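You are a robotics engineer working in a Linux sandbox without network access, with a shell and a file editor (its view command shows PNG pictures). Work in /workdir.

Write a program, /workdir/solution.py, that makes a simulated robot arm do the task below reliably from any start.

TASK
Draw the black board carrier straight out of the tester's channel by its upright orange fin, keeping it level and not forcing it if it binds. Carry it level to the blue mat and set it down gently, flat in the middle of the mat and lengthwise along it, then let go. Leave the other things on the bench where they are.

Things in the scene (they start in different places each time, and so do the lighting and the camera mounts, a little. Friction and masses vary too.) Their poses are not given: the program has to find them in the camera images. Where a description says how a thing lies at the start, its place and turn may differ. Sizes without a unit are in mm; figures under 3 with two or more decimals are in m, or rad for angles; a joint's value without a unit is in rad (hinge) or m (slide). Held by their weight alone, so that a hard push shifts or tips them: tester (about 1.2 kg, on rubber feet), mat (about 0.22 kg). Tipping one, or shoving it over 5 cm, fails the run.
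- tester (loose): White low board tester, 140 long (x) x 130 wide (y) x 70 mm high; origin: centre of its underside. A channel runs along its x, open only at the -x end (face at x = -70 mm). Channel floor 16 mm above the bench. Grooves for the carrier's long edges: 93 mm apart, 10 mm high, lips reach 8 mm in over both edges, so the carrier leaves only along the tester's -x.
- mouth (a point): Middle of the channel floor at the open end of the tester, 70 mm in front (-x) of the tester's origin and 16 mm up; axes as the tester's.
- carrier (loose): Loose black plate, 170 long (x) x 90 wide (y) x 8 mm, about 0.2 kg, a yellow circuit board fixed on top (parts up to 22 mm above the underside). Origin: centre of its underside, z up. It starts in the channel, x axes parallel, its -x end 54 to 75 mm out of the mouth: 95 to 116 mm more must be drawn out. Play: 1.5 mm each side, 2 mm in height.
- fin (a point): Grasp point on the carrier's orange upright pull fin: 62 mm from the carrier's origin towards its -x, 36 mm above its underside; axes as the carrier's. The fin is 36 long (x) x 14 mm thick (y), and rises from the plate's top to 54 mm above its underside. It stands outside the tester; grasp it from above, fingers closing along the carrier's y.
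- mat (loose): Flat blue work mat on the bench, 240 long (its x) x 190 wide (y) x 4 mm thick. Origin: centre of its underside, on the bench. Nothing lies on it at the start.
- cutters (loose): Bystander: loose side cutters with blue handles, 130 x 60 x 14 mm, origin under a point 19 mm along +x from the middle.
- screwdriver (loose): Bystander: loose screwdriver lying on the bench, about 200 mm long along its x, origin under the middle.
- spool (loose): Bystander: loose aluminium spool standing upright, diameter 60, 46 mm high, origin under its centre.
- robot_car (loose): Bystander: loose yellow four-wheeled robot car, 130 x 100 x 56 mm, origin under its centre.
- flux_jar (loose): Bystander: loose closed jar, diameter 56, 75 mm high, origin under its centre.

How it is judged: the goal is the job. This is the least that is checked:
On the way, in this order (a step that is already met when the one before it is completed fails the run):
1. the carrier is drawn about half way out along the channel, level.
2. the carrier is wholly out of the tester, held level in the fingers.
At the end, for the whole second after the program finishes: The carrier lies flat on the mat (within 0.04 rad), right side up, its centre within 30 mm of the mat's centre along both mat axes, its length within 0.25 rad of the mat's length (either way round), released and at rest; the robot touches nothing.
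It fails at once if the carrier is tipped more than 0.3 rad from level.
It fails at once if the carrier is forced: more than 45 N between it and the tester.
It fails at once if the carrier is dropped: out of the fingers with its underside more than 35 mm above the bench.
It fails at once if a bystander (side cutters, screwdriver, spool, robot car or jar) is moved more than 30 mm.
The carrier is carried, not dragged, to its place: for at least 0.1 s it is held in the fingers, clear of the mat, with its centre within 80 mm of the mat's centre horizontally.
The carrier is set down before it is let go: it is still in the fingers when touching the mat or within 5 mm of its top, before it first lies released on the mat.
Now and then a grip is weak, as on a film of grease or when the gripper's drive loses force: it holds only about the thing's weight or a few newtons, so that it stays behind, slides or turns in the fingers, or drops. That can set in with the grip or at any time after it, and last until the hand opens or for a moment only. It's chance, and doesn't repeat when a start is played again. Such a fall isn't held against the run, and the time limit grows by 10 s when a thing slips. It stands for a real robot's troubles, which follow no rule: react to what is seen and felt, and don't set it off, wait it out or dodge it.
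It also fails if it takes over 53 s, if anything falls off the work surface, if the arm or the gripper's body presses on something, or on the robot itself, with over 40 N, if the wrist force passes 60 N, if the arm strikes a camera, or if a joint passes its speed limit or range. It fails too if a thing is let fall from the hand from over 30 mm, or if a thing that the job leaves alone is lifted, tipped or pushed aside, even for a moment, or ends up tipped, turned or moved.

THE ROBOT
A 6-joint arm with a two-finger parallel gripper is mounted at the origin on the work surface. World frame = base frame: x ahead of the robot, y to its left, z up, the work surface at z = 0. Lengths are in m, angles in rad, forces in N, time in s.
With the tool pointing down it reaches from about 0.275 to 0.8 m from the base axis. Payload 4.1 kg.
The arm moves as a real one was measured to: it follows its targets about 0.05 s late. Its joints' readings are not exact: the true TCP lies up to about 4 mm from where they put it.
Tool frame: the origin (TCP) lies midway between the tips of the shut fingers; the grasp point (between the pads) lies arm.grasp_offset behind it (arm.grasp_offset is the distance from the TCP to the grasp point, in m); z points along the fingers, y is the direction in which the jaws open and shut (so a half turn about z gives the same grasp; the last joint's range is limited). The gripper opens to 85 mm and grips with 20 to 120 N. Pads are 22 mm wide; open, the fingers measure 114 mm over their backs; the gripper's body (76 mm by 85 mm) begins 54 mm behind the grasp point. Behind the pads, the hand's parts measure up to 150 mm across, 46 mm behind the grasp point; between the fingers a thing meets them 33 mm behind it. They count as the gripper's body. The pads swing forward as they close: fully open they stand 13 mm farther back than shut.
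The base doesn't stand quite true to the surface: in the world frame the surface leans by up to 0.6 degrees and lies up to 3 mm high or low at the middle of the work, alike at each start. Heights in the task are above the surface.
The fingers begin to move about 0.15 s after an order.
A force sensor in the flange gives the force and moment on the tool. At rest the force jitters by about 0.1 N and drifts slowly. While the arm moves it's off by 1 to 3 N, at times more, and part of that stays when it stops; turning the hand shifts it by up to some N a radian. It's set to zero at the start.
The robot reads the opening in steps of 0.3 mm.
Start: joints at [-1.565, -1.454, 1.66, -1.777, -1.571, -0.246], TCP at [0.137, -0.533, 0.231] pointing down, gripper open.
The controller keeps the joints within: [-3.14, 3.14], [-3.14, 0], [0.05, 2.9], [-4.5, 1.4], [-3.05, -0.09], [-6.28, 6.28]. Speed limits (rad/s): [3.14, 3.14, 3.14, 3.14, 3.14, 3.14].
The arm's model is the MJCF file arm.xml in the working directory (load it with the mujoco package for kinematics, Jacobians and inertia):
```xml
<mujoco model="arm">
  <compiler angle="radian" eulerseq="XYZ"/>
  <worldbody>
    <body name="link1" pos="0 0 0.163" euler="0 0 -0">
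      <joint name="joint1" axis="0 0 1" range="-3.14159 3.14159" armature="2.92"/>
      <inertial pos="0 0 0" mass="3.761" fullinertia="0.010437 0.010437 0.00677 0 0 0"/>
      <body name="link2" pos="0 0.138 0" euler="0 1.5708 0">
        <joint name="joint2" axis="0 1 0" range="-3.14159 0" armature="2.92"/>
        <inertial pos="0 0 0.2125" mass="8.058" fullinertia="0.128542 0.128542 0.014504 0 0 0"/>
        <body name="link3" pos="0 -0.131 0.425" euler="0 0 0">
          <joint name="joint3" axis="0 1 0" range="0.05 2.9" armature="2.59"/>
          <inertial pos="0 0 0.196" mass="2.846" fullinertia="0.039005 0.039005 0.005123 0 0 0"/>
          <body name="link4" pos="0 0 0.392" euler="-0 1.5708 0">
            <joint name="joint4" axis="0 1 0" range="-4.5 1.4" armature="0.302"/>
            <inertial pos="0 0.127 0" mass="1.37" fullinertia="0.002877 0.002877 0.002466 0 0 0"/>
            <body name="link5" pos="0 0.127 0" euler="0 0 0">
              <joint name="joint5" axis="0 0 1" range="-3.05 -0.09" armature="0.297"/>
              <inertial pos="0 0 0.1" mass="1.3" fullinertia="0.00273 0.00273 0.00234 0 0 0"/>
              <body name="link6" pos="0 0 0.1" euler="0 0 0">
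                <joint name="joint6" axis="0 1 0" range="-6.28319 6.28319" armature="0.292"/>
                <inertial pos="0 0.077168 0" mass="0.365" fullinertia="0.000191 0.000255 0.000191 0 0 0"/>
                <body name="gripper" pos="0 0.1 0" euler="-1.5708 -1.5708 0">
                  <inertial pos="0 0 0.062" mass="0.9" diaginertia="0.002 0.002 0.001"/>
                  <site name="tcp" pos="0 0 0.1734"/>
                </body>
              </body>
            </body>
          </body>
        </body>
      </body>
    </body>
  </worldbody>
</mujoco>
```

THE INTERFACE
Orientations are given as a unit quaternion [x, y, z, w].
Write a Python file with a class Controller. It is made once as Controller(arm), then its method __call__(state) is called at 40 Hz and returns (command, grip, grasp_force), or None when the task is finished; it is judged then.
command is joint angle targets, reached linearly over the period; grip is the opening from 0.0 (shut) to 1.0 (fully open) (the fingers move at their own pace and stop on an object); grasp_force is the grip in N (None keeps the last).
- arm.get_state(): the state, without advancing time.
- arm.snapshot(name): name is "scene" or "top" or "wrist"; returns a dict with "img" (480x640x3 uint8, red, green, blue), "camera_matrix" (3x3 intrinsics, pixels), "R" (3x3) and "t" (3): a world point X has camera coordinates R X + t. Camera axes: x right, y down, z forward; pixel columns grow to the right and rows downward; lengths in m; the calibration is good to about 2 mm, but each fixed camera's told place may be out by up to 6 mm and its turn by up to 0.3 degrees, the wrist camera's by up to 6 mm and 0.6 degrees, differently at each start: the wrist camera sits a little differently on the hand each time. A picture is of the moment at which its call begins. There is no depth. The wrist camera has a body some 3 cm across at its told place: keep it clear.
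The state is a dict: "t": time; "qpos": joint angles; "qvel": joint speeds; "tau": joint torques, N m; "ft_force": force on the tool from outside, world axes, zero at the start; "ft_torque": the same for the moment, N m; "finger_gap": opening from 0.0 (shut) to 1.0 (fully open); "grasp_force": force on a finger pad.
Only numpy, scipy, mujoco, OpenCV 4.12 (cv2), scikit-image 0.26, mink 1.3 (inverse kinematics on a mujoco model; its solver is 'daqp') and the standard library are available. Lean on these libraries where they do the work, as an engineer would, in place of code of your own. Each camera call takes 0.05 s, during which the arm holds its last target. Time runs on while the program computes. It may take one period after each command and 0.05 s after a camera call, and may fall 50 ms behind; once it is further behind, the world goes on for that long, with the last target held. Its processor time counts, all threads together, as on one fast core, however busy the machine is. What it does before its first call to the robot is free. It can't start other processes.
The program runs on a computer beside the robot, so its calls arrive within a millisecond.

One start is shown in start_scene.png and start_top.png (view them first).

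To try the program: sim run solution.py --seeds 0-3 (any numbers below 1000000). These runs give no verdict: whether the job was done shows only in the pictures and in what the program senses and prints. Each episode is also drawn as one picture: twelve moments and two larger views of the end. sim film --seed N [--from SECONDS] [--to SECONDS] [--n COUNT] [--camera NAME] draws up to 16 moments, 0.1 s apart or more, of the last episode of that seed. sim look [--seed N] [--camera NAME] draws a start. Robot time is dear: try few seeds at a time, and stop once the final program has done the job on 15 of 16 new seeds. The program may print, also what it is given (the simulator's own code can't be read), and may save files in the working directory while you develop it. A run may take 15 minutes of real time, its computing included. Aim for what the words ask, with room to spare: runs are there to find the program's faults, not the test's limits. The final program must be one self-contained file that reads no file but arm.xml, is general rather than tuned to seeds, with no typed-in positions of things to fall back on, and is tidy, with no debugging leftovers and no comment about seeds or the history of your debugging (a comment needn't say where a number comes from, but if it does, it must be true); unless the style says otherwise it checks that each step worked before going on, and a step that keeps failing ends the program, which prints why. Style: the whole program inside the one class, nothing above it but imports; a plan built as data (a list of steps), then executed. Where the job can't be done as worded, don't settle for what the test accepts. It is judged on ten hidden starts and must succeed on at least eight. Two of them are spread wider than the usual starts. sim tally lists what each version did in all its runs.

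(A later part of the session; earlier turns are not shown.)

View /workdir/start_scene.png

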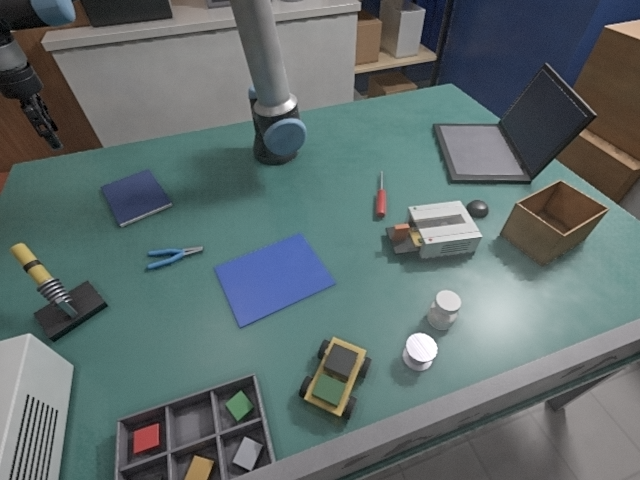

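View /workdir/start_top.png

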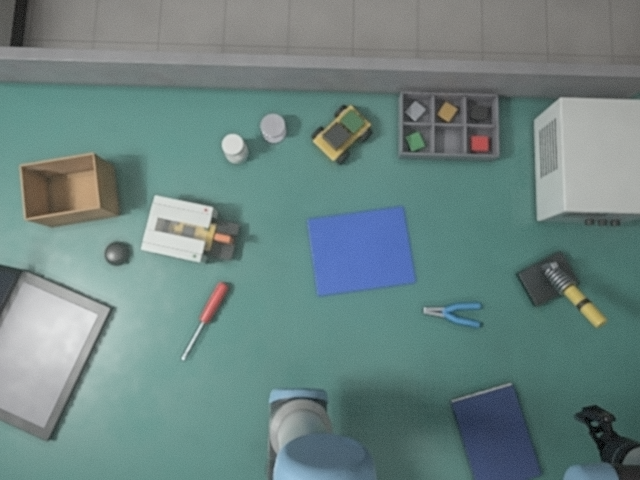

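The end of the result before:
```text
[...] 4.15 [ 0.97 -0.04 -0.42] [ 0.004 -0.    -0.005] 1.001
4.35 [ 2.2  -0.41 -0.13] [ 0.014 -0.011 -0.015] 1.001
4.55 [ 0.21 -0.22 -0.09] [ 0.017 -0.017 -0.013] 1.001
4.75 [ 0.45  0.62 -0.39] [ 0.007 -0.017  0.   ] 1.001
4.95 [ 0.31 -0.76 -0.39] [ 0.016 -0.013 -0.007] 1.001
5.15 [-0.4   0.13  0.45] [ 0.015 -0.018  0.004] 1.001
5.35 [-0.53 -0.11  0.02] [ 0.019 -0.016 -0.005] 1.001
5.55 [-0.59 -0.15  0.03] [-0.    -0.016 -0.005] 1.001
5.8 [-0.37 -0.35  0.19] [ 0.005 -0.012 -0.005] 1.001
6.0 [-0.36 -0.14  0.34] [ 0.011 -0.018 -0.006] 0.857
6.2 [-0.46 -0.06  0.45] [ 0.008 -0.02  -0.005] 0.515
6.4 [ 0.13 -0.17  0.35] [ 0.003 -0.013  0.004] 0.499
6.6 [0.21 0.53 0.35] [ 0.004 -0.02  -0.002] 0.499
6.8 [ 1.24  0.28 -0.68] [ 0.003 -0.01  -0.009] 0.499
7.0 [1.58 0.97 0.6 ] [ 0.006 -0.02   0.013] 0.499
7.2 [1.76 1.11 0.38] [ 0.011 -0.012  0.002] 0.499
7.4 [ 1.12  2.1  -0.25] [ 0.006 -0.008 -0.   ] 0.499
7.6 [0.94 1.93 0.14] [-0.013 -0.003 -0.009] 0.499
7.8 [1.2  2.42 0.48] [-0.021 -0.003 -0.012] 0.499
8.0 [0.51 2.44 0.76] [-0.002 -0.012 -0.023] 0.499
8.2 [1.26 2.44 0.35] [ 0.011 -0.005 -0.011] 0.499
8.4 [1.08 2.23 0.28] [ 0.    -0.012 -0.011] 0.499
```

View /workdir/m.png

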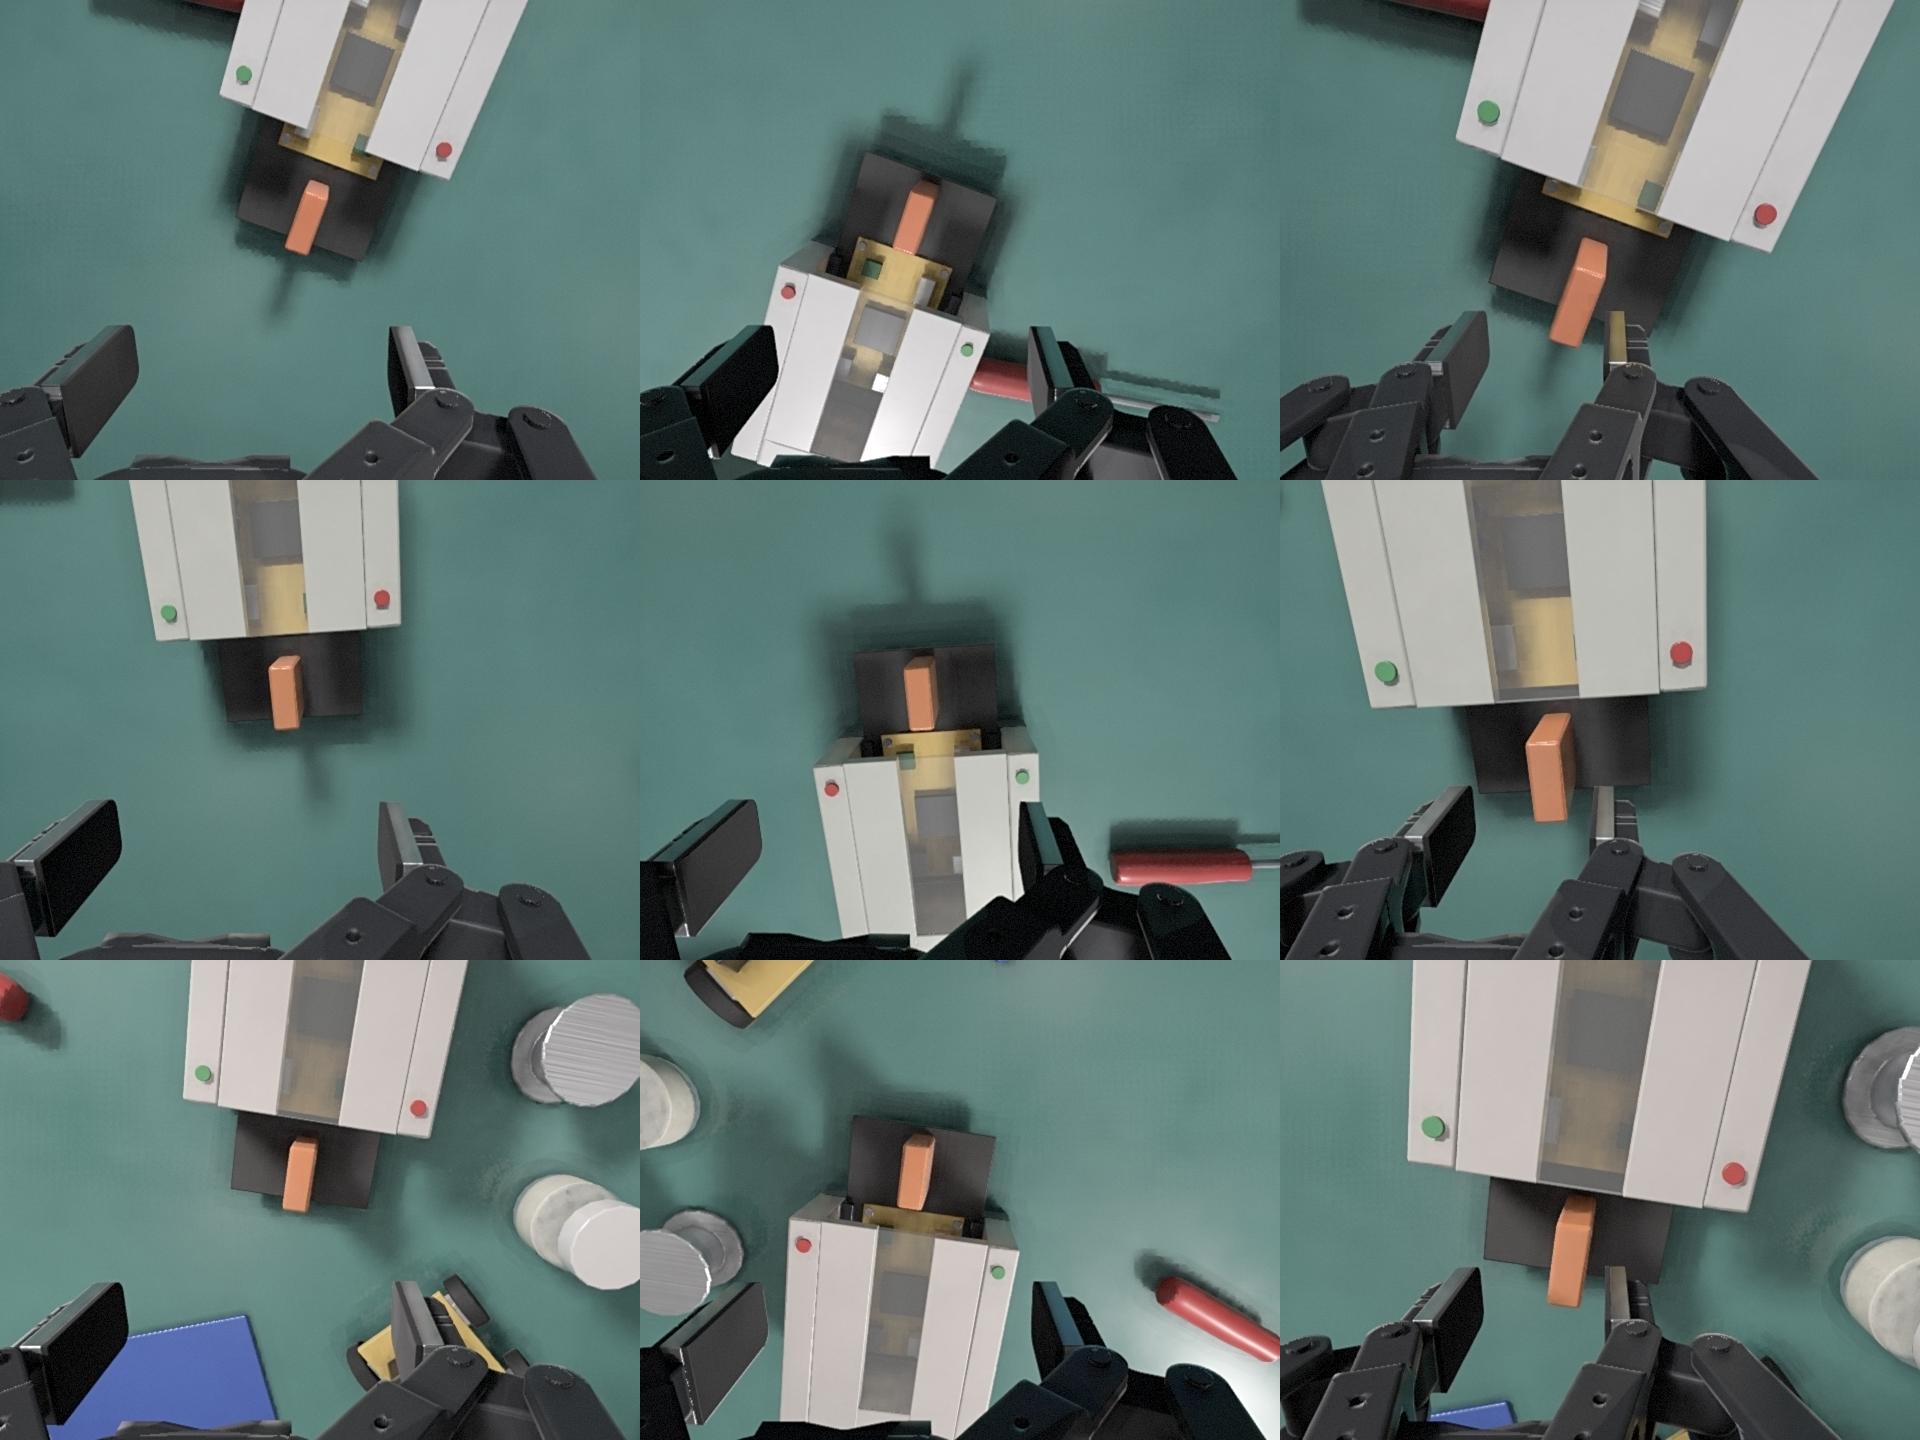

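```bash
cd /workdir; cat > solution.py <<'E'
import itertools

import cv2
import mink
import mujoco
import numpy as np
from scipy.ndimage import gaussian_filter1d, map_coordinates
from scipy.optimize import least_squares
from scipy.spatial.transform import Rotation


class Controller:
    """Draws the board carrier out of the tester and lays it on the mat.

    A pose is [x, y, z, yaw, pitch]. The hand's pose is that of its grasp point and
    the carrier's that of the fin's grasp point, so the two agree while it is held.
    Steps are generators that yield once per control period and raise Fault on failure.
    """

    class Fault(Exception):
        """A step did not have the effect it should have had."""

    DT = 0.025
    MAX_FAULTS = 4              # of any one step

    # Sizes of the things, m
    FIN_HEIGHT = 0.036          # grasp point above the carrier's underside
    FIN_TO_CENTRE = 0.062
    FIN_TO_TAIL = 0.147         # to the end of the carrier that leaves the channel last
    FIN_BOX = ((-0.018, 0.018), (-0.007, 0.007), (-0.028, 0.018))
    PLATE_BOX = ((-0.023, 0.147), (-0.045, 0.045), (-0.036, -0.028))
    TESTER_BOX = ((0.0, 0.140), (-0.065, 0.065), (-0.016, 0.054))   # about the mouth
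    FLOOR = 0.016
    TESTER_TOP = 0.070
    MAT_SIZE = (0.240, 0.190)
    MAT_TOP = 0.004

    # Handling
    GRIP_FORCE = 100.0
    JAWS_APART = 0.5
    GRASP_RAISE = 0.002         # extra room between the fingertips and the plate
    VIEW_HEIGHT = 0.175
    LOW_CARRY = 0.020           # underside above the bench, over a clear way
    HIGH_CARRY = 0.100          # the same, over the tallest bystander
    DRAW_SPEED = 0.035
    DRAW_CLEARANCE = 0.018      # left between the carrier and the tester's face
    BIND_FORCE = 8.0
    SLIP_PIXELS = 4.0

    # Bird's-eye map of the bench
    MAP_CELL = 0.002
    MAP_ORIGIN = (0.0, -0.8)
    MAP_SHAPE = (800, 450)      # rows along y, columns along x

    def __init__(self, arm):
        cv2.setNumThreads(1)
        self.arm = arm
        self.ik = mink.Configuration(mujoco.MjModel.from_xml_path("arm.xml"))
        self.ik_task = mink.FrameTask("tcp", "site", position_cost=1.0, orientation_cost=1.0)
        self.state = self.q = self.hand = None
        self.grip = 1.0
        self.wrench = np.zeros(6)
        self.wrench_zero = np.zeros(6)
        self.mount = None       # correction to the wrist camera's told place and turn
        self.bench = 0.0        # height of the bench as the arm sees it
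        self.carrier = self.mouth = self.mat = self.obstacles = None
        self.held_fin = None    # the fin's outline in the wrist picture when gripped
        self.script = self.execute(self.make_plan())

    def __call__(self, state):
        self.state = state
        self.wrench += 0.4 * (np.r_[state["ft_force"], state["ft_torque"]] - self.wrench)
        if self.q is None:
            self.q = np.array(state["qpos"])
        try:
            next(self.script)
        except StopIteration:
            return None
        return self.q, self.grip, self.GRIP_FORCE

    # ------------------------------------------------------------------ plan

    def make_plan(self):
        """Each step, the steps that make things safe if it fails, and where to resume."""
        start_over = [self.put_down, self.release, self.locate]
        return [
            dict(step=self.survey, recover=[], resume=self.survey),
            dict(step=self.measure, recover=[], resume=self.measure),
            dict(step=self.grasp, recover=[self.release, self.locate], resume=self.grasp),
            dict(step=self.draw, recover=start_over, resume=self.grasp),
            dict(step=self.carry, recover=start_over, resume=self.grasp),
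            dict(step=self.set_down, recover=start_over, resume=self.grasp),
            dict(step=self.release, recover=[], resume=self.release),
            dict(step=self.inspect, recover=[self.locate], resume=self.grasp),
        ]

    def execute(self, plan):
        steps = [entry["step"] for entry in plan]
        queue, faults = list(plan), {}
        while queue:
            entry = queue.pop(0)
            name = entry["step"].__name__
            try:
                yield from entry["step"]()
            except self.Fault as fault:
                faults[name] = faults.get(name, 0) + 1
                print(f"{self.state['t']:.1f} s: {name} failed: {fault}")
                if faults[name] >= self.MAX_FAULTS:
                    print(f"Giving up: {name} keeps failing: {fault}")
                    if self.held_fin is not None:
                        yield from self.put_down()
                        self.grip = self.JAWS_APART
                        yield from self.wait(0.6)
                    return
                if "resume" in entry:
                    queue = [dict(step=step) for step in entry["recover"]]
                    queue += plan[steps.index(entry["resume"]):]
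                else:
                    queue.insert(0, entry)
        print(f"{self.state['t']:.1f} s: done, the carrier lies on the mat")

    # ----------------------------------------------------------------- steps

    def survey(self):
        """Find the mat, the tester, the fin and the clutter from overhead."""
        yield from self.wait(0.1)
        shot = self.arm.snapshot("top")
        bench_map = self.birds_eye(shot)
        self.mat = self.find_mat(bench_map)
        self.carrier, self.mouth = self.find_tester(shot)
        self.obstacles = self.find_obstacles(shot, bench_map)

    def measure(self):
        """Measure fin and tester closely; opposite views also calibrate the wrist camera."""
        rough = self.carrier
        half_turn = -np.copysign(np.pi, rough[3])
        first = self.view_pose(rough, 0.0, half_turn)
        if self.hand is None:
            yield from self.swing_to(first)
        shots = []
        for pose in first, self.view_pose(rough, 0.04), self.view_pose(rough, -0.04):
            shots.append((yield from self.look_from(pose)))
        self.carrier, self.mount = self.fit_fin(shots, rough, 0.003, calibrate=True)
        self.bench = self.carrier[2] - self.FIN_HEIGHT - self.FLOOR
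        shift = self.carrier[:3] - rough[:3]
        self.mouth = self.fit_tester(
            [self.corrected(shot, self.mount) for shot in shots[1:]], self.mouth + np.r_[shift, 0, 0])
        self.mat[:3] += shift
        self.obstacles = cv2.warpAffine(
            self.obstacles, np.c_[np.eye(2), shift[:2] / self.MAP_CELL], self.MAP_SHAPE[::-1],
            flags=cv2.INTER_NEAREST)
        self.carrier[3] = self.mouth[3]

    def grasp(self):
        """Come down over the fin and close on it."""
        self.grip = self.JAWS_APART
        target = self.moved(self.carrier, [0, 0, self.GRASP_RAISE])
        yield from self.move(self.moved(target, [0, 0, 0.045]))
        yield from self.tare()
        yield from self.move(target, speed=0.06, check=lambda: self.check_free(8.0))
        yield from self.tare()
        self.grip = 0.0
        for _ in range(int(1.0 / self.DT)):
            self.command(self.hand + self.give(self.hand) * self.DT)
            yield
        gap = self.state["finger_gap"] * 0.085
        if not 0.010 < gap < 0.018:
            raise self.Fault(f"the fingers closed to {gap * 1000:.0f} mm, not on the fin")
        self.held_fin = self.fin_in_hand()
        if self.held_fin is None:
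            raise self.Fault("no fin is seen between the fingers")

    def draw(self):
        """Pull along the channel, giving way to side forces and easing off if it binds."""
        if self.engaged(self.hand) < -self.DRAW_CLEARANCE / 2:
            return
        level = self.hand.copy()
        level[2] = self.bench + self.FLOOR + self.FIN_HEIGHT + self.GRASP_RAISE + 0.0007
        level[4] = 0.0
        if self.engaged(self.hand) > 0:
            level[3] = self.mouth[3]
        yield from self.move(level, speed=0.02, check=lambda: self.check_free(15.0))
        outward = np.r_[-self.axes(self.mouth)[:, 0], 0, 0]
        speed, binds = 0.0, 0
        for tick in itertools.count(1):
            left = self.engaged(self.hand) + self.DRAW_CLEARANCE
            if left < 0.0005:
                break
            self.check_grip(look=tick % 16 == 0)
            force = self.felt(self.hand)[0]
            if np.linalg.norm(force) > self.BIND_FORCE:
                binds += 1
                if binds > 4:
                    raise self.Fault(f"the carrier binds with {np.linalg.norm(force):.0f} N")
                yield from self.ease_off(outward)
                speed = 0.0
            speed = min(speed + 0.08 * self.DT, self.DRAW_SPEED / (1 + binds), np.sqrt(0.16 * left))
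            self.command(self.hand + (speed * outward + self.give(self.hand)) * self.DT)
            yield
        yield from self.wait(0.15)
        self.check_grip(look=True)

    def carry(self):
        """Carry it level to above the middle of the mat, low if the way is clear."""
        yaw = self.hand[3] + self.wrap(self.mat[3] - self.hand[3], np.pi)
        goal = self.moved(np.r_[self.mat[:3], yaw, 0.0], [-self.FIN_TO_CENTRE, 0, 0])
        route, height = self.choose_route(self.hand, goal)
        z = self.bench + height + self.FIN_HEIGHT + self.GRASP_RAISE
        ticks = itertools.count(1)

        def check():
            self.check_grip(look=next(ticks) % 16 == 0)
            self.check_free(10.0)

        for pose in [self.hand.copy()] + route:
            yield from self.move(np.r_[pose[:2], z, pose[3], 0.0], speed=0.12, turn=0.6, check=check)
        yield from self.wait(0.15)
        self.check_grip(look=True)

    def set_down(self):
        """Lower it until the mat is felt to bear it."""
        expected = self.bench + self.MAT_TOP + self.FIN_HEIGHT + self.GRASP_RAISE
        if not (yield from self.touch_down(expected)):
            raise self.Fault("the mat was not felt")

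    def put_down(self):
        """After trouble: lower the carrier where it is, unless the channel still bears it."""
        yield from self.wait(0.1)
        if self.engaged(self.hand) < 0 and self.state["finger_gap"] > 0.1:
            yield from self.touch_down(self.bench + self.FIN_HEIGHT + self.GRASP_RAISE)

    def release(self):
        """Open the fingers and rise clear of the fin."""
        self.held_fin = None
        self.carrier = self.moved(self.hand, [0, 0, -self.GRASP_RAISE])
        self.grip = self.JAWS_APART
        yield from self.wait(0.6)
        if self.state["finger_gap"] < 0.8 * self.JAWS_APART:
            raise self.Fault("the fingers did not open")
        yield from self.move(self.hand + [0, 0, 0.05, 0, 0], speed=0.12)

    def locate(self):
        """Find the carrier again, wherever it has come to rest."""
        self.grip = 1.0
        shots = [(yield from self.look_from(self.view_pose(self.carrier, 0.04)))]
        self.carrier = self.seek_fin(shots[0], self.carrier)
        shots.append((yield from self.look_from(self.view_pose(self.carrier, -0.04))))
        self.carrier[4] = 0.0
        for _ in range(2):
            self.carrier = self.fit_fin(shots, self.carrier, 0.02)[0]
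            self.carrier[4] = self.resting_pitch(self.carrier)

    def inspect(self):
        """Check that the carrier lies on the middle of the mat, along it."""
        self.grip = 1.0
        shot = yield from self.look_from(self.view_pose(self.carrier, 0.0))
        guess = self.seek_fin(shot, self.carrier)
        guess[2], guess[4] = self.bench + self.MAT_TOP + self.FIN_HEIGHT, 0.0
        self.carrier = self.fit_fin([shot], guess, 0.001)[0]
        centre = self.moved(self.carrier, [self.FIN_TO_CENTRE, 0, 0])
        along, across, _ = self.axes(self.mat).T @ (centre[:3] - self.mat[:3])
        turn = self.wrap(self.carrier[3] - self.mat[3], np.pi)
        report = f"{along * 1000:.0f} mm along, {across * 1000:.0f} mm across, {turn:.2f} rad"
        if max(abs(along), abs(across)) > 0.015 or abs(turn) > 0.12:
            raise self.Fault(f"the carrier lies off the middle: {report}")
        print(f"Offset from the middle of the mat: {report}")

    # ----------------------------------------------------------------- touch

    def tare(self):
        yield from self.wait(0.15)
        readings = []
        for _ in range(6):
            readings.append(np.r_[self.state["ft_force"], self.state["ft_torque"]])
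            yield
        self.wrench_zero = np.mean(readings, axis=0)

    def felt(self, pose):
        """Force and moment since the last tare, in the axes of pose."""
        wrench = self.wrench - self.wrench_zero
        return wrench[:3] @ self.axes(pose), wrench[3:] @ self.axes(pose)

    def give(self, pose):
        """Rate of change of the pose that yields to side force, vertical force and twist."""
        def beyond(value, band):
            return value - np.clip(value, -band, band)

        force, moment = self.felt(pose)
        slide = 0.0006 * np.array([0.0, beyond(force[1], 2.0), beyond(force[2] + 1.0, 2.5)])
        twist = 0.05 * beyond(moment[2], 0.05)
        return np.r_[self.axes(pose) @ np.clip(slide, -0.006, 0.006), np.clip(twist, -0.03, 0.03), 0.0]

    def ease_off(self, outward):
        """Go back a little and let the carrier find its place in the grooves."""
        for tick in range(int(0.7 / self.DT)):
            back = 0.006 if tick < 10 else 0.0
            self.command(self.hand + (self.give(self.hand) - back * outward) * self.DT)
            yield

    def touch_down(self, expected):
        """Descend, slowly near the expected height; True once the carrier is borne."""
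        yield from self.tare()
        speed = 0.0
        while self.hand[2] > expected - 0.009:
            if self.felt(self.hand)[0][2] > 5.0:
                yield from self.wait(0.1)
                if self.felt(self.hand)[0][2] > 4.0:
                    return True
            room = max(self.hand[2] - expected - 0.006, 0.0)
            speed = min(speed + 0.15 * self.DT, 0.07, 0.007 + 2.5 * room)
            self.command(self.hand - [0, 0, speed * self.DT, 0, 0])
            yield
        return False

    def check_free(self, limit):
        force = np.linalg.norm(self.felt(self.hand)[0])
        if force > limit:
            raise self.Fault(f"something is in the way ({force:.0f} N)")

    def check_grip(self, look):
        if self.state["finger_gap"] < 0.1:
            raise self.Fault("the fin has left the fingers")
        if look:
            fin = self.fin_in_hand()
            if fin is None or np.abs(fin - self.held_fin).max() > self.SLIP_PIXELS:
                raise self.Fault("the fin has slipped in the fingers")

    # ---------------------------------------------------------------- motion

    def solve(self, pose, q):
        """Joint angles near q that put the grasp point at pose."""
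        tool = self.axes(pose) @ np.diag([1.0, -1.0, -1.0])
        tcp = pose[:3] + self.arm.grasp_offset * tool[:, 2]
        self.ik_task.set_target(mink.SE3.from_rotation_and_translation(mink.SO3.from_matrix(tool), tcp))
        self.ik.update(q)
        for _ in range(60):
            step = mink.solve_ik(self.ik, [self.ik_task], 1.0, "daqp", damping=1e-5)
            size = np.abs(step).max()
            self.ik.integrate_inplace(step / max(1.0, size / 0.3), 1.0)
            if size < 1e-3:
                break
        if np.abs(self.ik_task.compute_error(self.ik)).max() > 0.001:
            raise self.Fault("the pose is out of reach")
        return self.ik.q.copy()

    def command(self, pose):
        self.q = self.solve(pose, self.q)
        self.hand = pose

    def wait(self, seconds):
        for _ in range(round(seconds / self.DT)):
            yield

    def ramp(self, duration):
        """Smooth progress from 0 to 1, whose peak rate is pi / 2 times the mean."""
        count = int(np.ceil(duration / self.DT))
        return (1 - np.cos(np.pi * np.arange(1, count + 1) / count)) / 2

    def move(self, goal, speed=0.25, turn=2.3, check=None):
        """Straight move within the given peak speeds; check is called every period."""
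        start, change = self.hand, goal - self.hand
        distance, angle = np.linalg.norm(change[:3]), np.abs(change[3:]).max()
        duration = max(np.pi / 2 * max(distance / speed, angle / turn),
                       2.5 * np.sqrt(distance), 0.8 * np.sqrt(angle), self.DT)
        for progress in self.ramp(duration):
            if check:
                check()
            self.command(start + progress * change)
            yield

    def swing_to(self, goal):
        """Joint-space move round the base, from the start posture."""
        start, seed = self.q, self.q.copy()
        seed[0] = np.arctan2(goal[1], goal[0]) - 0.25
        seed[5] = seed[0] - goal[3]     # with the hand pointing down, yaw = joint 1 - joint 6
        end = self.solve(goal, seed)
        for progress in self.ramp(np.pi / 2 * np.abs(end - start).max() / 1.2):
            self.q = start + progress * (end - start)
            yield
        self.hand = goal

    def view_pose(self, fin, sideways, turn=0.0):
        """Hand pose from which the wrist camera sees the fin clear of the fingers."""
        above = np.r_[fin[:2], self.VIEW_HEIGHT, fin[3] + turn, 0.0]
        return self.moved(above, [-0.01, 0.02 + sideways, 0])

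    def look_from(self, pose):
        yield from self.move(pose)
        yield from self.wait(0.3)
        return self.arm.snapshot("wrist")

    def choose_route(self, start, goal):
        """Waypoints and height: low along a clear way if there is one, else over everything."""
        blocked = self.obstacles.copy()
        self.paint(blocked, self.corners(self.mouth, self.TESTER_BOX), 1)
        room = cv2.distanceTransform(1 - blocked, cv2.DIST_L2, 3) * self.MAP_CELL
        plate = np.array(list(itertools.product(
            np.linspace(*self.PLATE_BOX[0], 18), np.linspace(*self.PLATE_BOX[1], 10), [0.0])))

        def clearance(pose):
            cells = self.cells(self.placed(pose, plate))
            return map_coordinates(room, cells.T[::-1], order=0, mode="nearest").min()

        needed = min(0.012, clearance(start), clearance(goal)) - self.MAP_CELL
        detours = sorted(itertools.product((0.0, -0.05, 0.05), (0.0, -0.04, 0.04, -0.08, 0.08)),
                         key=np.linalg.norm)
        for detour in detours:
            via = self.moved((start + goal) / 2, [*detour, 0])
            path = np.r_[np.linspace(start, via, 12), np.linspace(via, goal, 12)]
            if all(clearance(pose) > max(needed, 0.0) for pose in path):
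                return ([via, goal] if any(detour) else [goal]), self.LOW_CARRY
        return [goal], self.HIGH_CARRY

    # -------------------------------------------------------------- geometry

    @staticmethod
    def wrap(angle, period):
        return (angle + period / 2) % period - period / 2

    @staticmethod
    def axes(pose):
        return Rotation.from_euler("ZY", pose[3:]).as_matrix()

    def placed(self, pose, points):
        return pose[:3] + np.asarray(points) @ self.axes(pose).T

    def moved(self, pose, offset):
        return np.r_[self.placed(pose, offset), pose[3:]]

    def corners(self, pose, box):
        return self.placed(pose, list(itertools.product(*box)))

    def engaged(self, fin):
        """How far the carrier's tail is inside the mouth (negative: outside)."""
        tail = self.placed(fin, [self.FIN_TO_TAIL, 0, 0])
        depth, aside, _ = (tail - self.mouth[:3]) @ self.axes(self.mouth)
        return depth if abs(aside) < 0.02 else -np.inf

    def resting_pitch(self, fin):
        """Tilt of a loose carrier whose tail is in the channel while its front has sunk."""
        depth = self.engaged(fin)
        sunk = self.mouth[2] + self.FIN_HEIGHT - fin[2]
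        if depth < -0.002 or sunk < 0.0015:
            return 0.0
        return -np.arctan2(sunk, self.FIN_TO_TAIL - depth)

    @staticmethod
    def project(shot, points):
        pixels = (points @ shot["R"].T + shot["t"]) @ shot["camera_matrix"].T
        return pixels[..., :2] / pixels[..., 2:]

    @staticmethod
    def unproject(shot, pixels, z):
        """Points at height z that are seen at the given pixels."""
        pixels = np.atleast_2d(pixels)
        eye = -shot["t"] @ shot["R"]
        rays = np.c_[pixels, np.ones(len(pixels))] @ np.linalg.inv(shot["camera_matrix"]).T @ shot["R"]
        return eye + rays * (z - eye[2]) / rays[:, 2:]

    @staticmethod
    def corrected(shot, mount):
        turn = Rotation.from_rotvec(mount[3:]).as_matrix()
        return dict(shot, R=turn @ shot["R"], t=turn @ shot["t"] + mount[:3])

    def cells(self, points):
        return (points[:, :2] - self.MAP_ORIGIN) / self.MAP_CELL

    def paint(self, grid, points, value):
        cv2.fillConvexPoly(grid, cv2.convexHull(self.cells(points).round().astype(np.int32)), value)

    # ------------------------------------------------------- overhead vision

    @staticmethod
    def hsv(image):
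        return cv2.cvtColor(cv2.GaussianBlur(image, (3, 3), 0), cv2.COLOR_RGB2HSV)

    @staticmethod
    def blobs(mask, least_area):
        outlines, _ = cv2.findContours(mask, cv2.RETR_EXTERNAL, cv2.CHAIN_APPROX_NONE)
        return [outline[:, 0] for outline in outlines if cv2.contourArea(outline) >= least_area]

    def orange_blobs(self, image, least_area):
        mask = cv2.inRange(self.hsv(image), (3, 75, 55), (14, 255, 255))
        return self.blobs(cv2.morphologyEx(mask, cv2.MORPH_OPEN, np.ones((3, 3), np.uint8)), least_area)

    def birds_eye(self, shot):
        """The overhead picture as an HSV map of the bench plane."""
        to_plane = np.c_[shot["R"][:, :2] * self.MAP_CELL, shot["R"][:, :2] @ self.MAP_ORIGIN + shot["t"]]
        return self.hsv(cv2.warpPerspective(
            shot["img"], shot["camera_matrix"] @ to_plane, self.MAP_SHAPE[::-1],
            flags=cv2.INTER_LINEAR | cv2.WARP_INVERSE_MAP))

    def find_mat(self, bench_map):
        """The blue rectangle that has the mat's size."""
        found = []
        for saturation in 70, 35, 100:
            mask = cv2.inRange(bench_map, (103, saturation, 50), (128, 255, 255))
            mask = cv2.morphologyEx(mask, cv2.MORPH_OPEN, np.ones((9, 9), np.uint8))
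            for outline in self.blobs(mask, 5000):
                centre, size, degrees = cv2.minAreaRect(outline)
                misfit = np.abs(np.sort(size)[::-1] * self.MAP_CELL - self.MAT_SIZE).max()
                yaw = np.radians(degrees if size[0] > size[1] else degrees + 90)
                place = np.array(centre) * self.MAP_CELL + self.MAP_ORIGIN
                found.append((misfit, np.r_[place, self.MAT_TOP, yaw, 0.0]))
        misfit, mat = min(found, key=lambda item: item[0], default=(np.inf, None))
        if misfit > 0.02:
            raise self.Fault("no blue thing of the mat's size is seen")
        return mat

    def find_tester(self, shot):
        """Rough poses of fin and mouth: an orange spot on a dark plate before a white box."""
        red = cv2.GaussianBlur(shot["img"][..., 0], (3, 3), 0).astype(float)
        yaws = np.radians(np.arange(-180, 180, 3))
        turns = Rotation.from_euler("z", yaws[:, None]).as_matrix()

        def brightness(origin, xs, ys, z):
            points = np.array(list(itertools.product(xs, np.r_[ys, np.negative(ys)], [z])))
            pixels = self.project(shot, origin + points @ turns.transpose(0, 2, 1))
            return map_coordinates(red, [pixels[..., 1], pixels[..., 0]], order=1)

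        best = (0.0, None, None)
        for outline in self.orange_blobs(shot["img"], 30):
            if cv2.contourArea(outline) > 400:
                continue
            spot = self.unproject(shot, outline.mean(axis=0), self.TESTER_TOP - 0.01)[0] * [1, 1, 0]
            plate = brightness(spot, (-0.01, 0.0, 0.01), (0.025, 0.035), self.FLOOR + 0.008).mean(axis=1)
            for gap in 0.032, 0.042, 0.052:
                xs = gap + np.linspace(0.015, 0.130, 8)
                top = np.percentile(brightness(spot, xs, (0.028, 0.042, 0.057), self.TESTER_TOP), 20, axis=1)
                beside = brightness(spot, xs, (0.075,), self.TESTER_TOP).mean(axis=1)
                score = top - (plate + beside) / 2
                if score.max() > best[0]:
                    best = (score.max(), np.r_[spot, yaws[score.argmax()], 0.0], gap)
        score, fin, gap = best
        if score < 40:
            raise self.Fault("the tester and the orange fin are not seen")
        mouth = self.fit_tester([shot], self.moved(fin, [gap, 0, self.FLOOR]))
        fin[2], fin[3] = self.FLOOR + self.FIN_HEIGHT, mouth[3]
        return fin, mouth

    def find_obstacles(self, shot, bench_map):
        """Map of whatever is not bench, mat, tester or carrier."""
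        clear = cv2.inRange(bench_map, (60, 20, 25), (97, 255, 255))
        grid = (clear == 0).astype(np.uint8)
        known = np.zeros_like(grid)
        mat_box = [(-size / 2, size / 2) for size in self.MAT_SIZE] + [(0.0,)]
        for pose, box in ((self.mat, mat_box), (self.mouth, self.TESTER_BOX),
                          (self.carrier, self.PLATE_BOX), (self.carrier, self.FIN_BOX)):
            self.paint(known, self.unproject(shot, self.project(shot, self.corners(pose, box)), 0.0), 1)
        grid[cv2.dilate(known, np.ones((9, 9), np.uint8)) > 0] = 0
        return cv2.morphologyEx(grid, cv2.MORPH_OPEN, np.ones((3, 3), np.uint8))

    # ---------------------------------------------------------- close vision

    def fit_tester(self, shots, mouth):
        """Refine the mouth's pose on the edges of the tester's white top."""
        top = self.TESTER_BOX[2][1]
        marks = [(x, s * 0.065, top, 0, s, 0) for s in (-1, 1) for x in np.linspace(0.01, 0.13, 25)]
        marks += [(x, s * y, top, out, 0, 0) for x, out in ((0.0, -1), (0.14, 1))
                  for s in (-1, 1) for y in np.linspace(0.025, 0.06, 8)]
        points, normals = np.hsplit(np.array(marks), 2)
        for reach in 0.012, 0.005:
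            offsets = np.linspace(-reach, reach, 61)
            probes = self.placed(mouth, points[:, None] + offsets[:, None] * normals[:, None])
            edges, rows = [], []
            for shot in shots:
                pixels = self.project(shot, probes)
                profile = map_coordinates(shot["img"][..., 0].astype(float),
                                          [pixels[..., 1], pixels[..., 0]], order=1, cval=np.nan)
                fall = -gaussian_filter1d(profile, 1.5, axis=1, order=1)
                seen = np.flatnonzero(np.isfinite(fall).all(axis=1) & (profile[:, 0] > profile[:, -1] + 20))
                edges.append(probes[seen, fall[seen].argmax(axis=1)])
                rows.append(seen)
            edges, rows = np.concatenate(edges), np.concatenate(rows)
            if len(rows) < 25:
                raise self.Fault("the tester's edges are not seen")

            def pose_of(x):
                return np.r_[x[:2], mouth[2], x[2], 0.0]

            def misfit(x):
                local = (edges - pose_of(x)[:3]) @ self.axes(pose_of(x))
                return 1000 * (np.sum((local - points[rows]) * normals[rows], axis=1) - x[3])

            fit = least_squares(misfit, np.r_[mouth[[0, 1, 3]], 0.0], loss="soft_l1", f_scale=0.4)
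            mouth = pose_of(fit.x)
        if np.median(np.abs(fit.fun)) > 2.0:
            raise self.Fault("the tester's outline does not fit")
        return mouth

    def fin_outline(self, shot, fin, within):
        """Outline of the orange blob nearest to the expected fin."""
        def distance(outline):
            return np.linalg.norm(self.unproject(shot, outline.mean(axis=0), fin[2])[0] - fin[:3])

        outlines = [outline for outline in self.orange_blobs(shot["img"], 500)
                    if cv2.contourArea(outline) < 12000 and distance(outline) < within]
        if not outlines:
            raise self.Fault("the fin is not seen")
        return min(outlines, key=distance)

    def seek_fin(self, shot, fin):
        """Shift the expected pose to where the fin is seen."""
        pixel = self.fin_outline(shot, fin, 0.15).mean(axis=0)
        return np.r_[self.unproject(self.corrected(shot, self.mount), pixel, fin[2])[0], fin[3:]]

    def fit_fin(self, shots, guess, height_doubt, calibrate=False):
        """Fit the fin's silhouette in the wrist pictures; returns its pose and the camera mount."""
        outlines = [self.fin_outline(shot, guess, 0.05)[::3] for shot in shots]
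        mount_doubt = np.array([0.003] * 3 + [0.005] * 3)

        def unpack(x):
            return np.r_[x[:4], guess[4]], (x[5:] if calibrate else self.mount)

        def misfit(x):
            pose, mount = unpack(x)
            box, parts = self.corners(pose, self.FIN_BOX), []
            for shot, outline in zip(shots, outlines):
                pixels = self.project(self.corrected(shot, mount), box)
                hull = pixels[cv2.convexHull(pixels.astype(np.float32), returnPoints=False)[:, 0]]
                sides = np.roll(hull, -1, axis=0) - hull
                normals = sides[:, ::-1] * [1, -1] / np.linalg.norm(sides, axis=1, keepdims=True)
                parts.append((outline @ normals.T - np.sum(hull * normals, axis=1)).max(axis=1) - x[4])
            parts.append([(x[2] - guess[2]) / height_doubt])
            if calibrate:
                parts.append(mount / mount_doubt)
            return np.concatenate(parts)

        start = np.r_[guess[:4], 0.0, np.zeros(6 if calibrate else 0)]
        fit = least_squares(misfit, start, loss="soft_l1", x_scale="jac", ftol=1e-5, max_nfev=40)
        if np.median(np.abs(fit.fun)) > 2.0 or abs(fit.x[4]) > 4.0:
            raise self.Fault("the fin's outline does not fit")
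        return unpack(fit.x)

    def fin_in_hand(self):
        """First and last picture row of the fin between the fingers, or None."""
        try:
            outline = self.fin_outline(self.arm.snapshot("wrist"), self.hand, 0.04)
        except self.Fault:
            return None
        return np.percentile(outline[:, 1], [3, 97])
E
cat > off.py <<'E'
import pickle,glob,cv2,numpy as np,time
from solution import Controller
np.set_printoptions(precision=4,suppress=True,linewidth=150)
P=[pickle.load(open(f,'rb')) for f in sorted(glob.glob('d/p_*'))]
for p in P:
    c=Controller(None);t=time.process_time()
    c.carrier,c.mouth=c.find_tester(p['top']);bm=c.birds_eye(p['top']);c.mat=c.find_mat(bm);c.obstacles=c.find_obstacles(p['top'],bm)
    print(c.carrier,c.mouth,c.mat,time.process_time()-t);t=time.process_time()
    f,m=c.fit_fin([p[k] for k in 'abc'],c.carrier,.003,True);print(f,m,time.process_time()-t)
    print([c.fit_tester([c.corrected(p[k],m)],c.mouth+np.r_[f[:3]-c.carrier[:3],0,0]) for k in 'ac'])
M=[]
for i in range(1,13):
    s=dict(P[0]['top'],img=cv2.imread(f'pics/look_{i}.png')[...,::-1].copy());c=Controller(None)
    c.carrier,c.mouth=c.find_tester(s);bm=c.birds_eye(s);c.mat=c.find_mat(bm);c.obstacles=c.find_obstacles(s,bm)
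    st=c.moved(c.carrier,[-c.engaged(c.carrier)-.018,0,0]);yaw=st[3]+c.wrap(c.mat[3]-st[3],np.pi)
    g=c.moved(np.r_[c.mat[:3],yaw,0],[-.062,0,0]);t=time.process_time();r,h=c.choose_route(st,g)
    print(i,c.engaged(c.carrier),len(r),h,time.process_time()-t)
    im=cv2.cvtColor(bm,cv2.COLOR_HSV2BGR);im[c.obstacles>0]=im[c.obstacles>0]//2+np.uint8([0,0,120])
    for po,b in [(c.mouth,c.TESTER_BOX),(st,c.PLATE_BOX)]+[(x,c.PLATE_BOX) for x in r]:
        cv2.polylines(im,[cv2.convexHull(c.cells(c.corners(po,b)).astype(np.int32))],True,(0,255,255))
    M.append(np.rot90(im[150:700,50:],1)[:,::-1])
cv2.imwrite('m.png',np.vstack([np.hstack(M[i:i+3]) for i in range(0,12,3)]))
E
python off.py
```

View /workdir/m.png

```text
[0.4072 0.2085 0.052  1.2162 0.    ] [0.4249 0.2551 0.016  1.2162 0.    ] [ 0.478  -0.271   0.004   1.5708  0.    ] 0.03260495800000007
[0.4176 0.2093 0.05   1.2257 0.    ] [ 0.0006  0.0036  0.0039 -0.0013  0.0064 -0.    ] 0.04073015300000016
[array([0.4344, 0.255 , 0.014 , 1.2197, 0.    ]), array([0.4344, 0.2551, 0.014 , 1.2187, 0.    ])]
[0.4553 0.1422 0.052  1.6354 0.    ] [0.454  0.1759 0.016  1.6354 0.    ] [ 0.5884 -0.2605  0.004   1.4382  0.    ] 0.027379859999999923
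[0.4568 0.1431 0.0509 1.6188 0.    ] [-0.0041  0.0037  0.0022  0.0088  0.0063  0.0031] 0.023601121000000003
[array([0.4549, 0.1781, 0.0149, 1.6335, 0.    ]), array([0.4547, 0.1789, 0.0149, 1.6317, 0.    ])]
[0.627  0.0729 0.052  1.4053 0.    ] [0.6317 0.1041 0.016  1.4053 0.    ] [ 0.5106 -0.184   0.004   1.7704  0.    ] 0.026515579999999872
[0.6323 0.0712 0.0505 1.4113 0.    ] [ 0.0007  0.0028  0.0026  0.0032 -0.0024 -0.0026] 0.031176476999999814
[array([0.6382, 0.1069, 0.0145, 1.4118, 0.    ]), array([0.6382, 0.1071, 0.0145, 1.4125, 0.    ])]
1 0.10123229058276345 1 0.02 0.0033369190000001048
2 0.10727495838403449 1 0.02 0.003308469000000036
3 0.09854484458337849 1 0.02 0.0034103290000000452
4 0.10553883007867079 1 0.02 0.00335473899999994
5 0.12141810059813435 1 0.02 0.0030465490000000095
6 0.11295683004553318 1 0.02 0.003243748999999907
7 0.09665763572371587 1 0.02 0.002978098999999901
8 0.11025760639111867 1 0.02 0.003289008000000093
9 0.10869683607516552 1 0.02 0.0031361389999999822
10 0.10704071317964209 1 0.02 0.002951029000000105
11 0.09713140746970446 1 0.02 0.003127027999999754
12 0.1006102266423606 1 0.02 0.0032761889999997074
```

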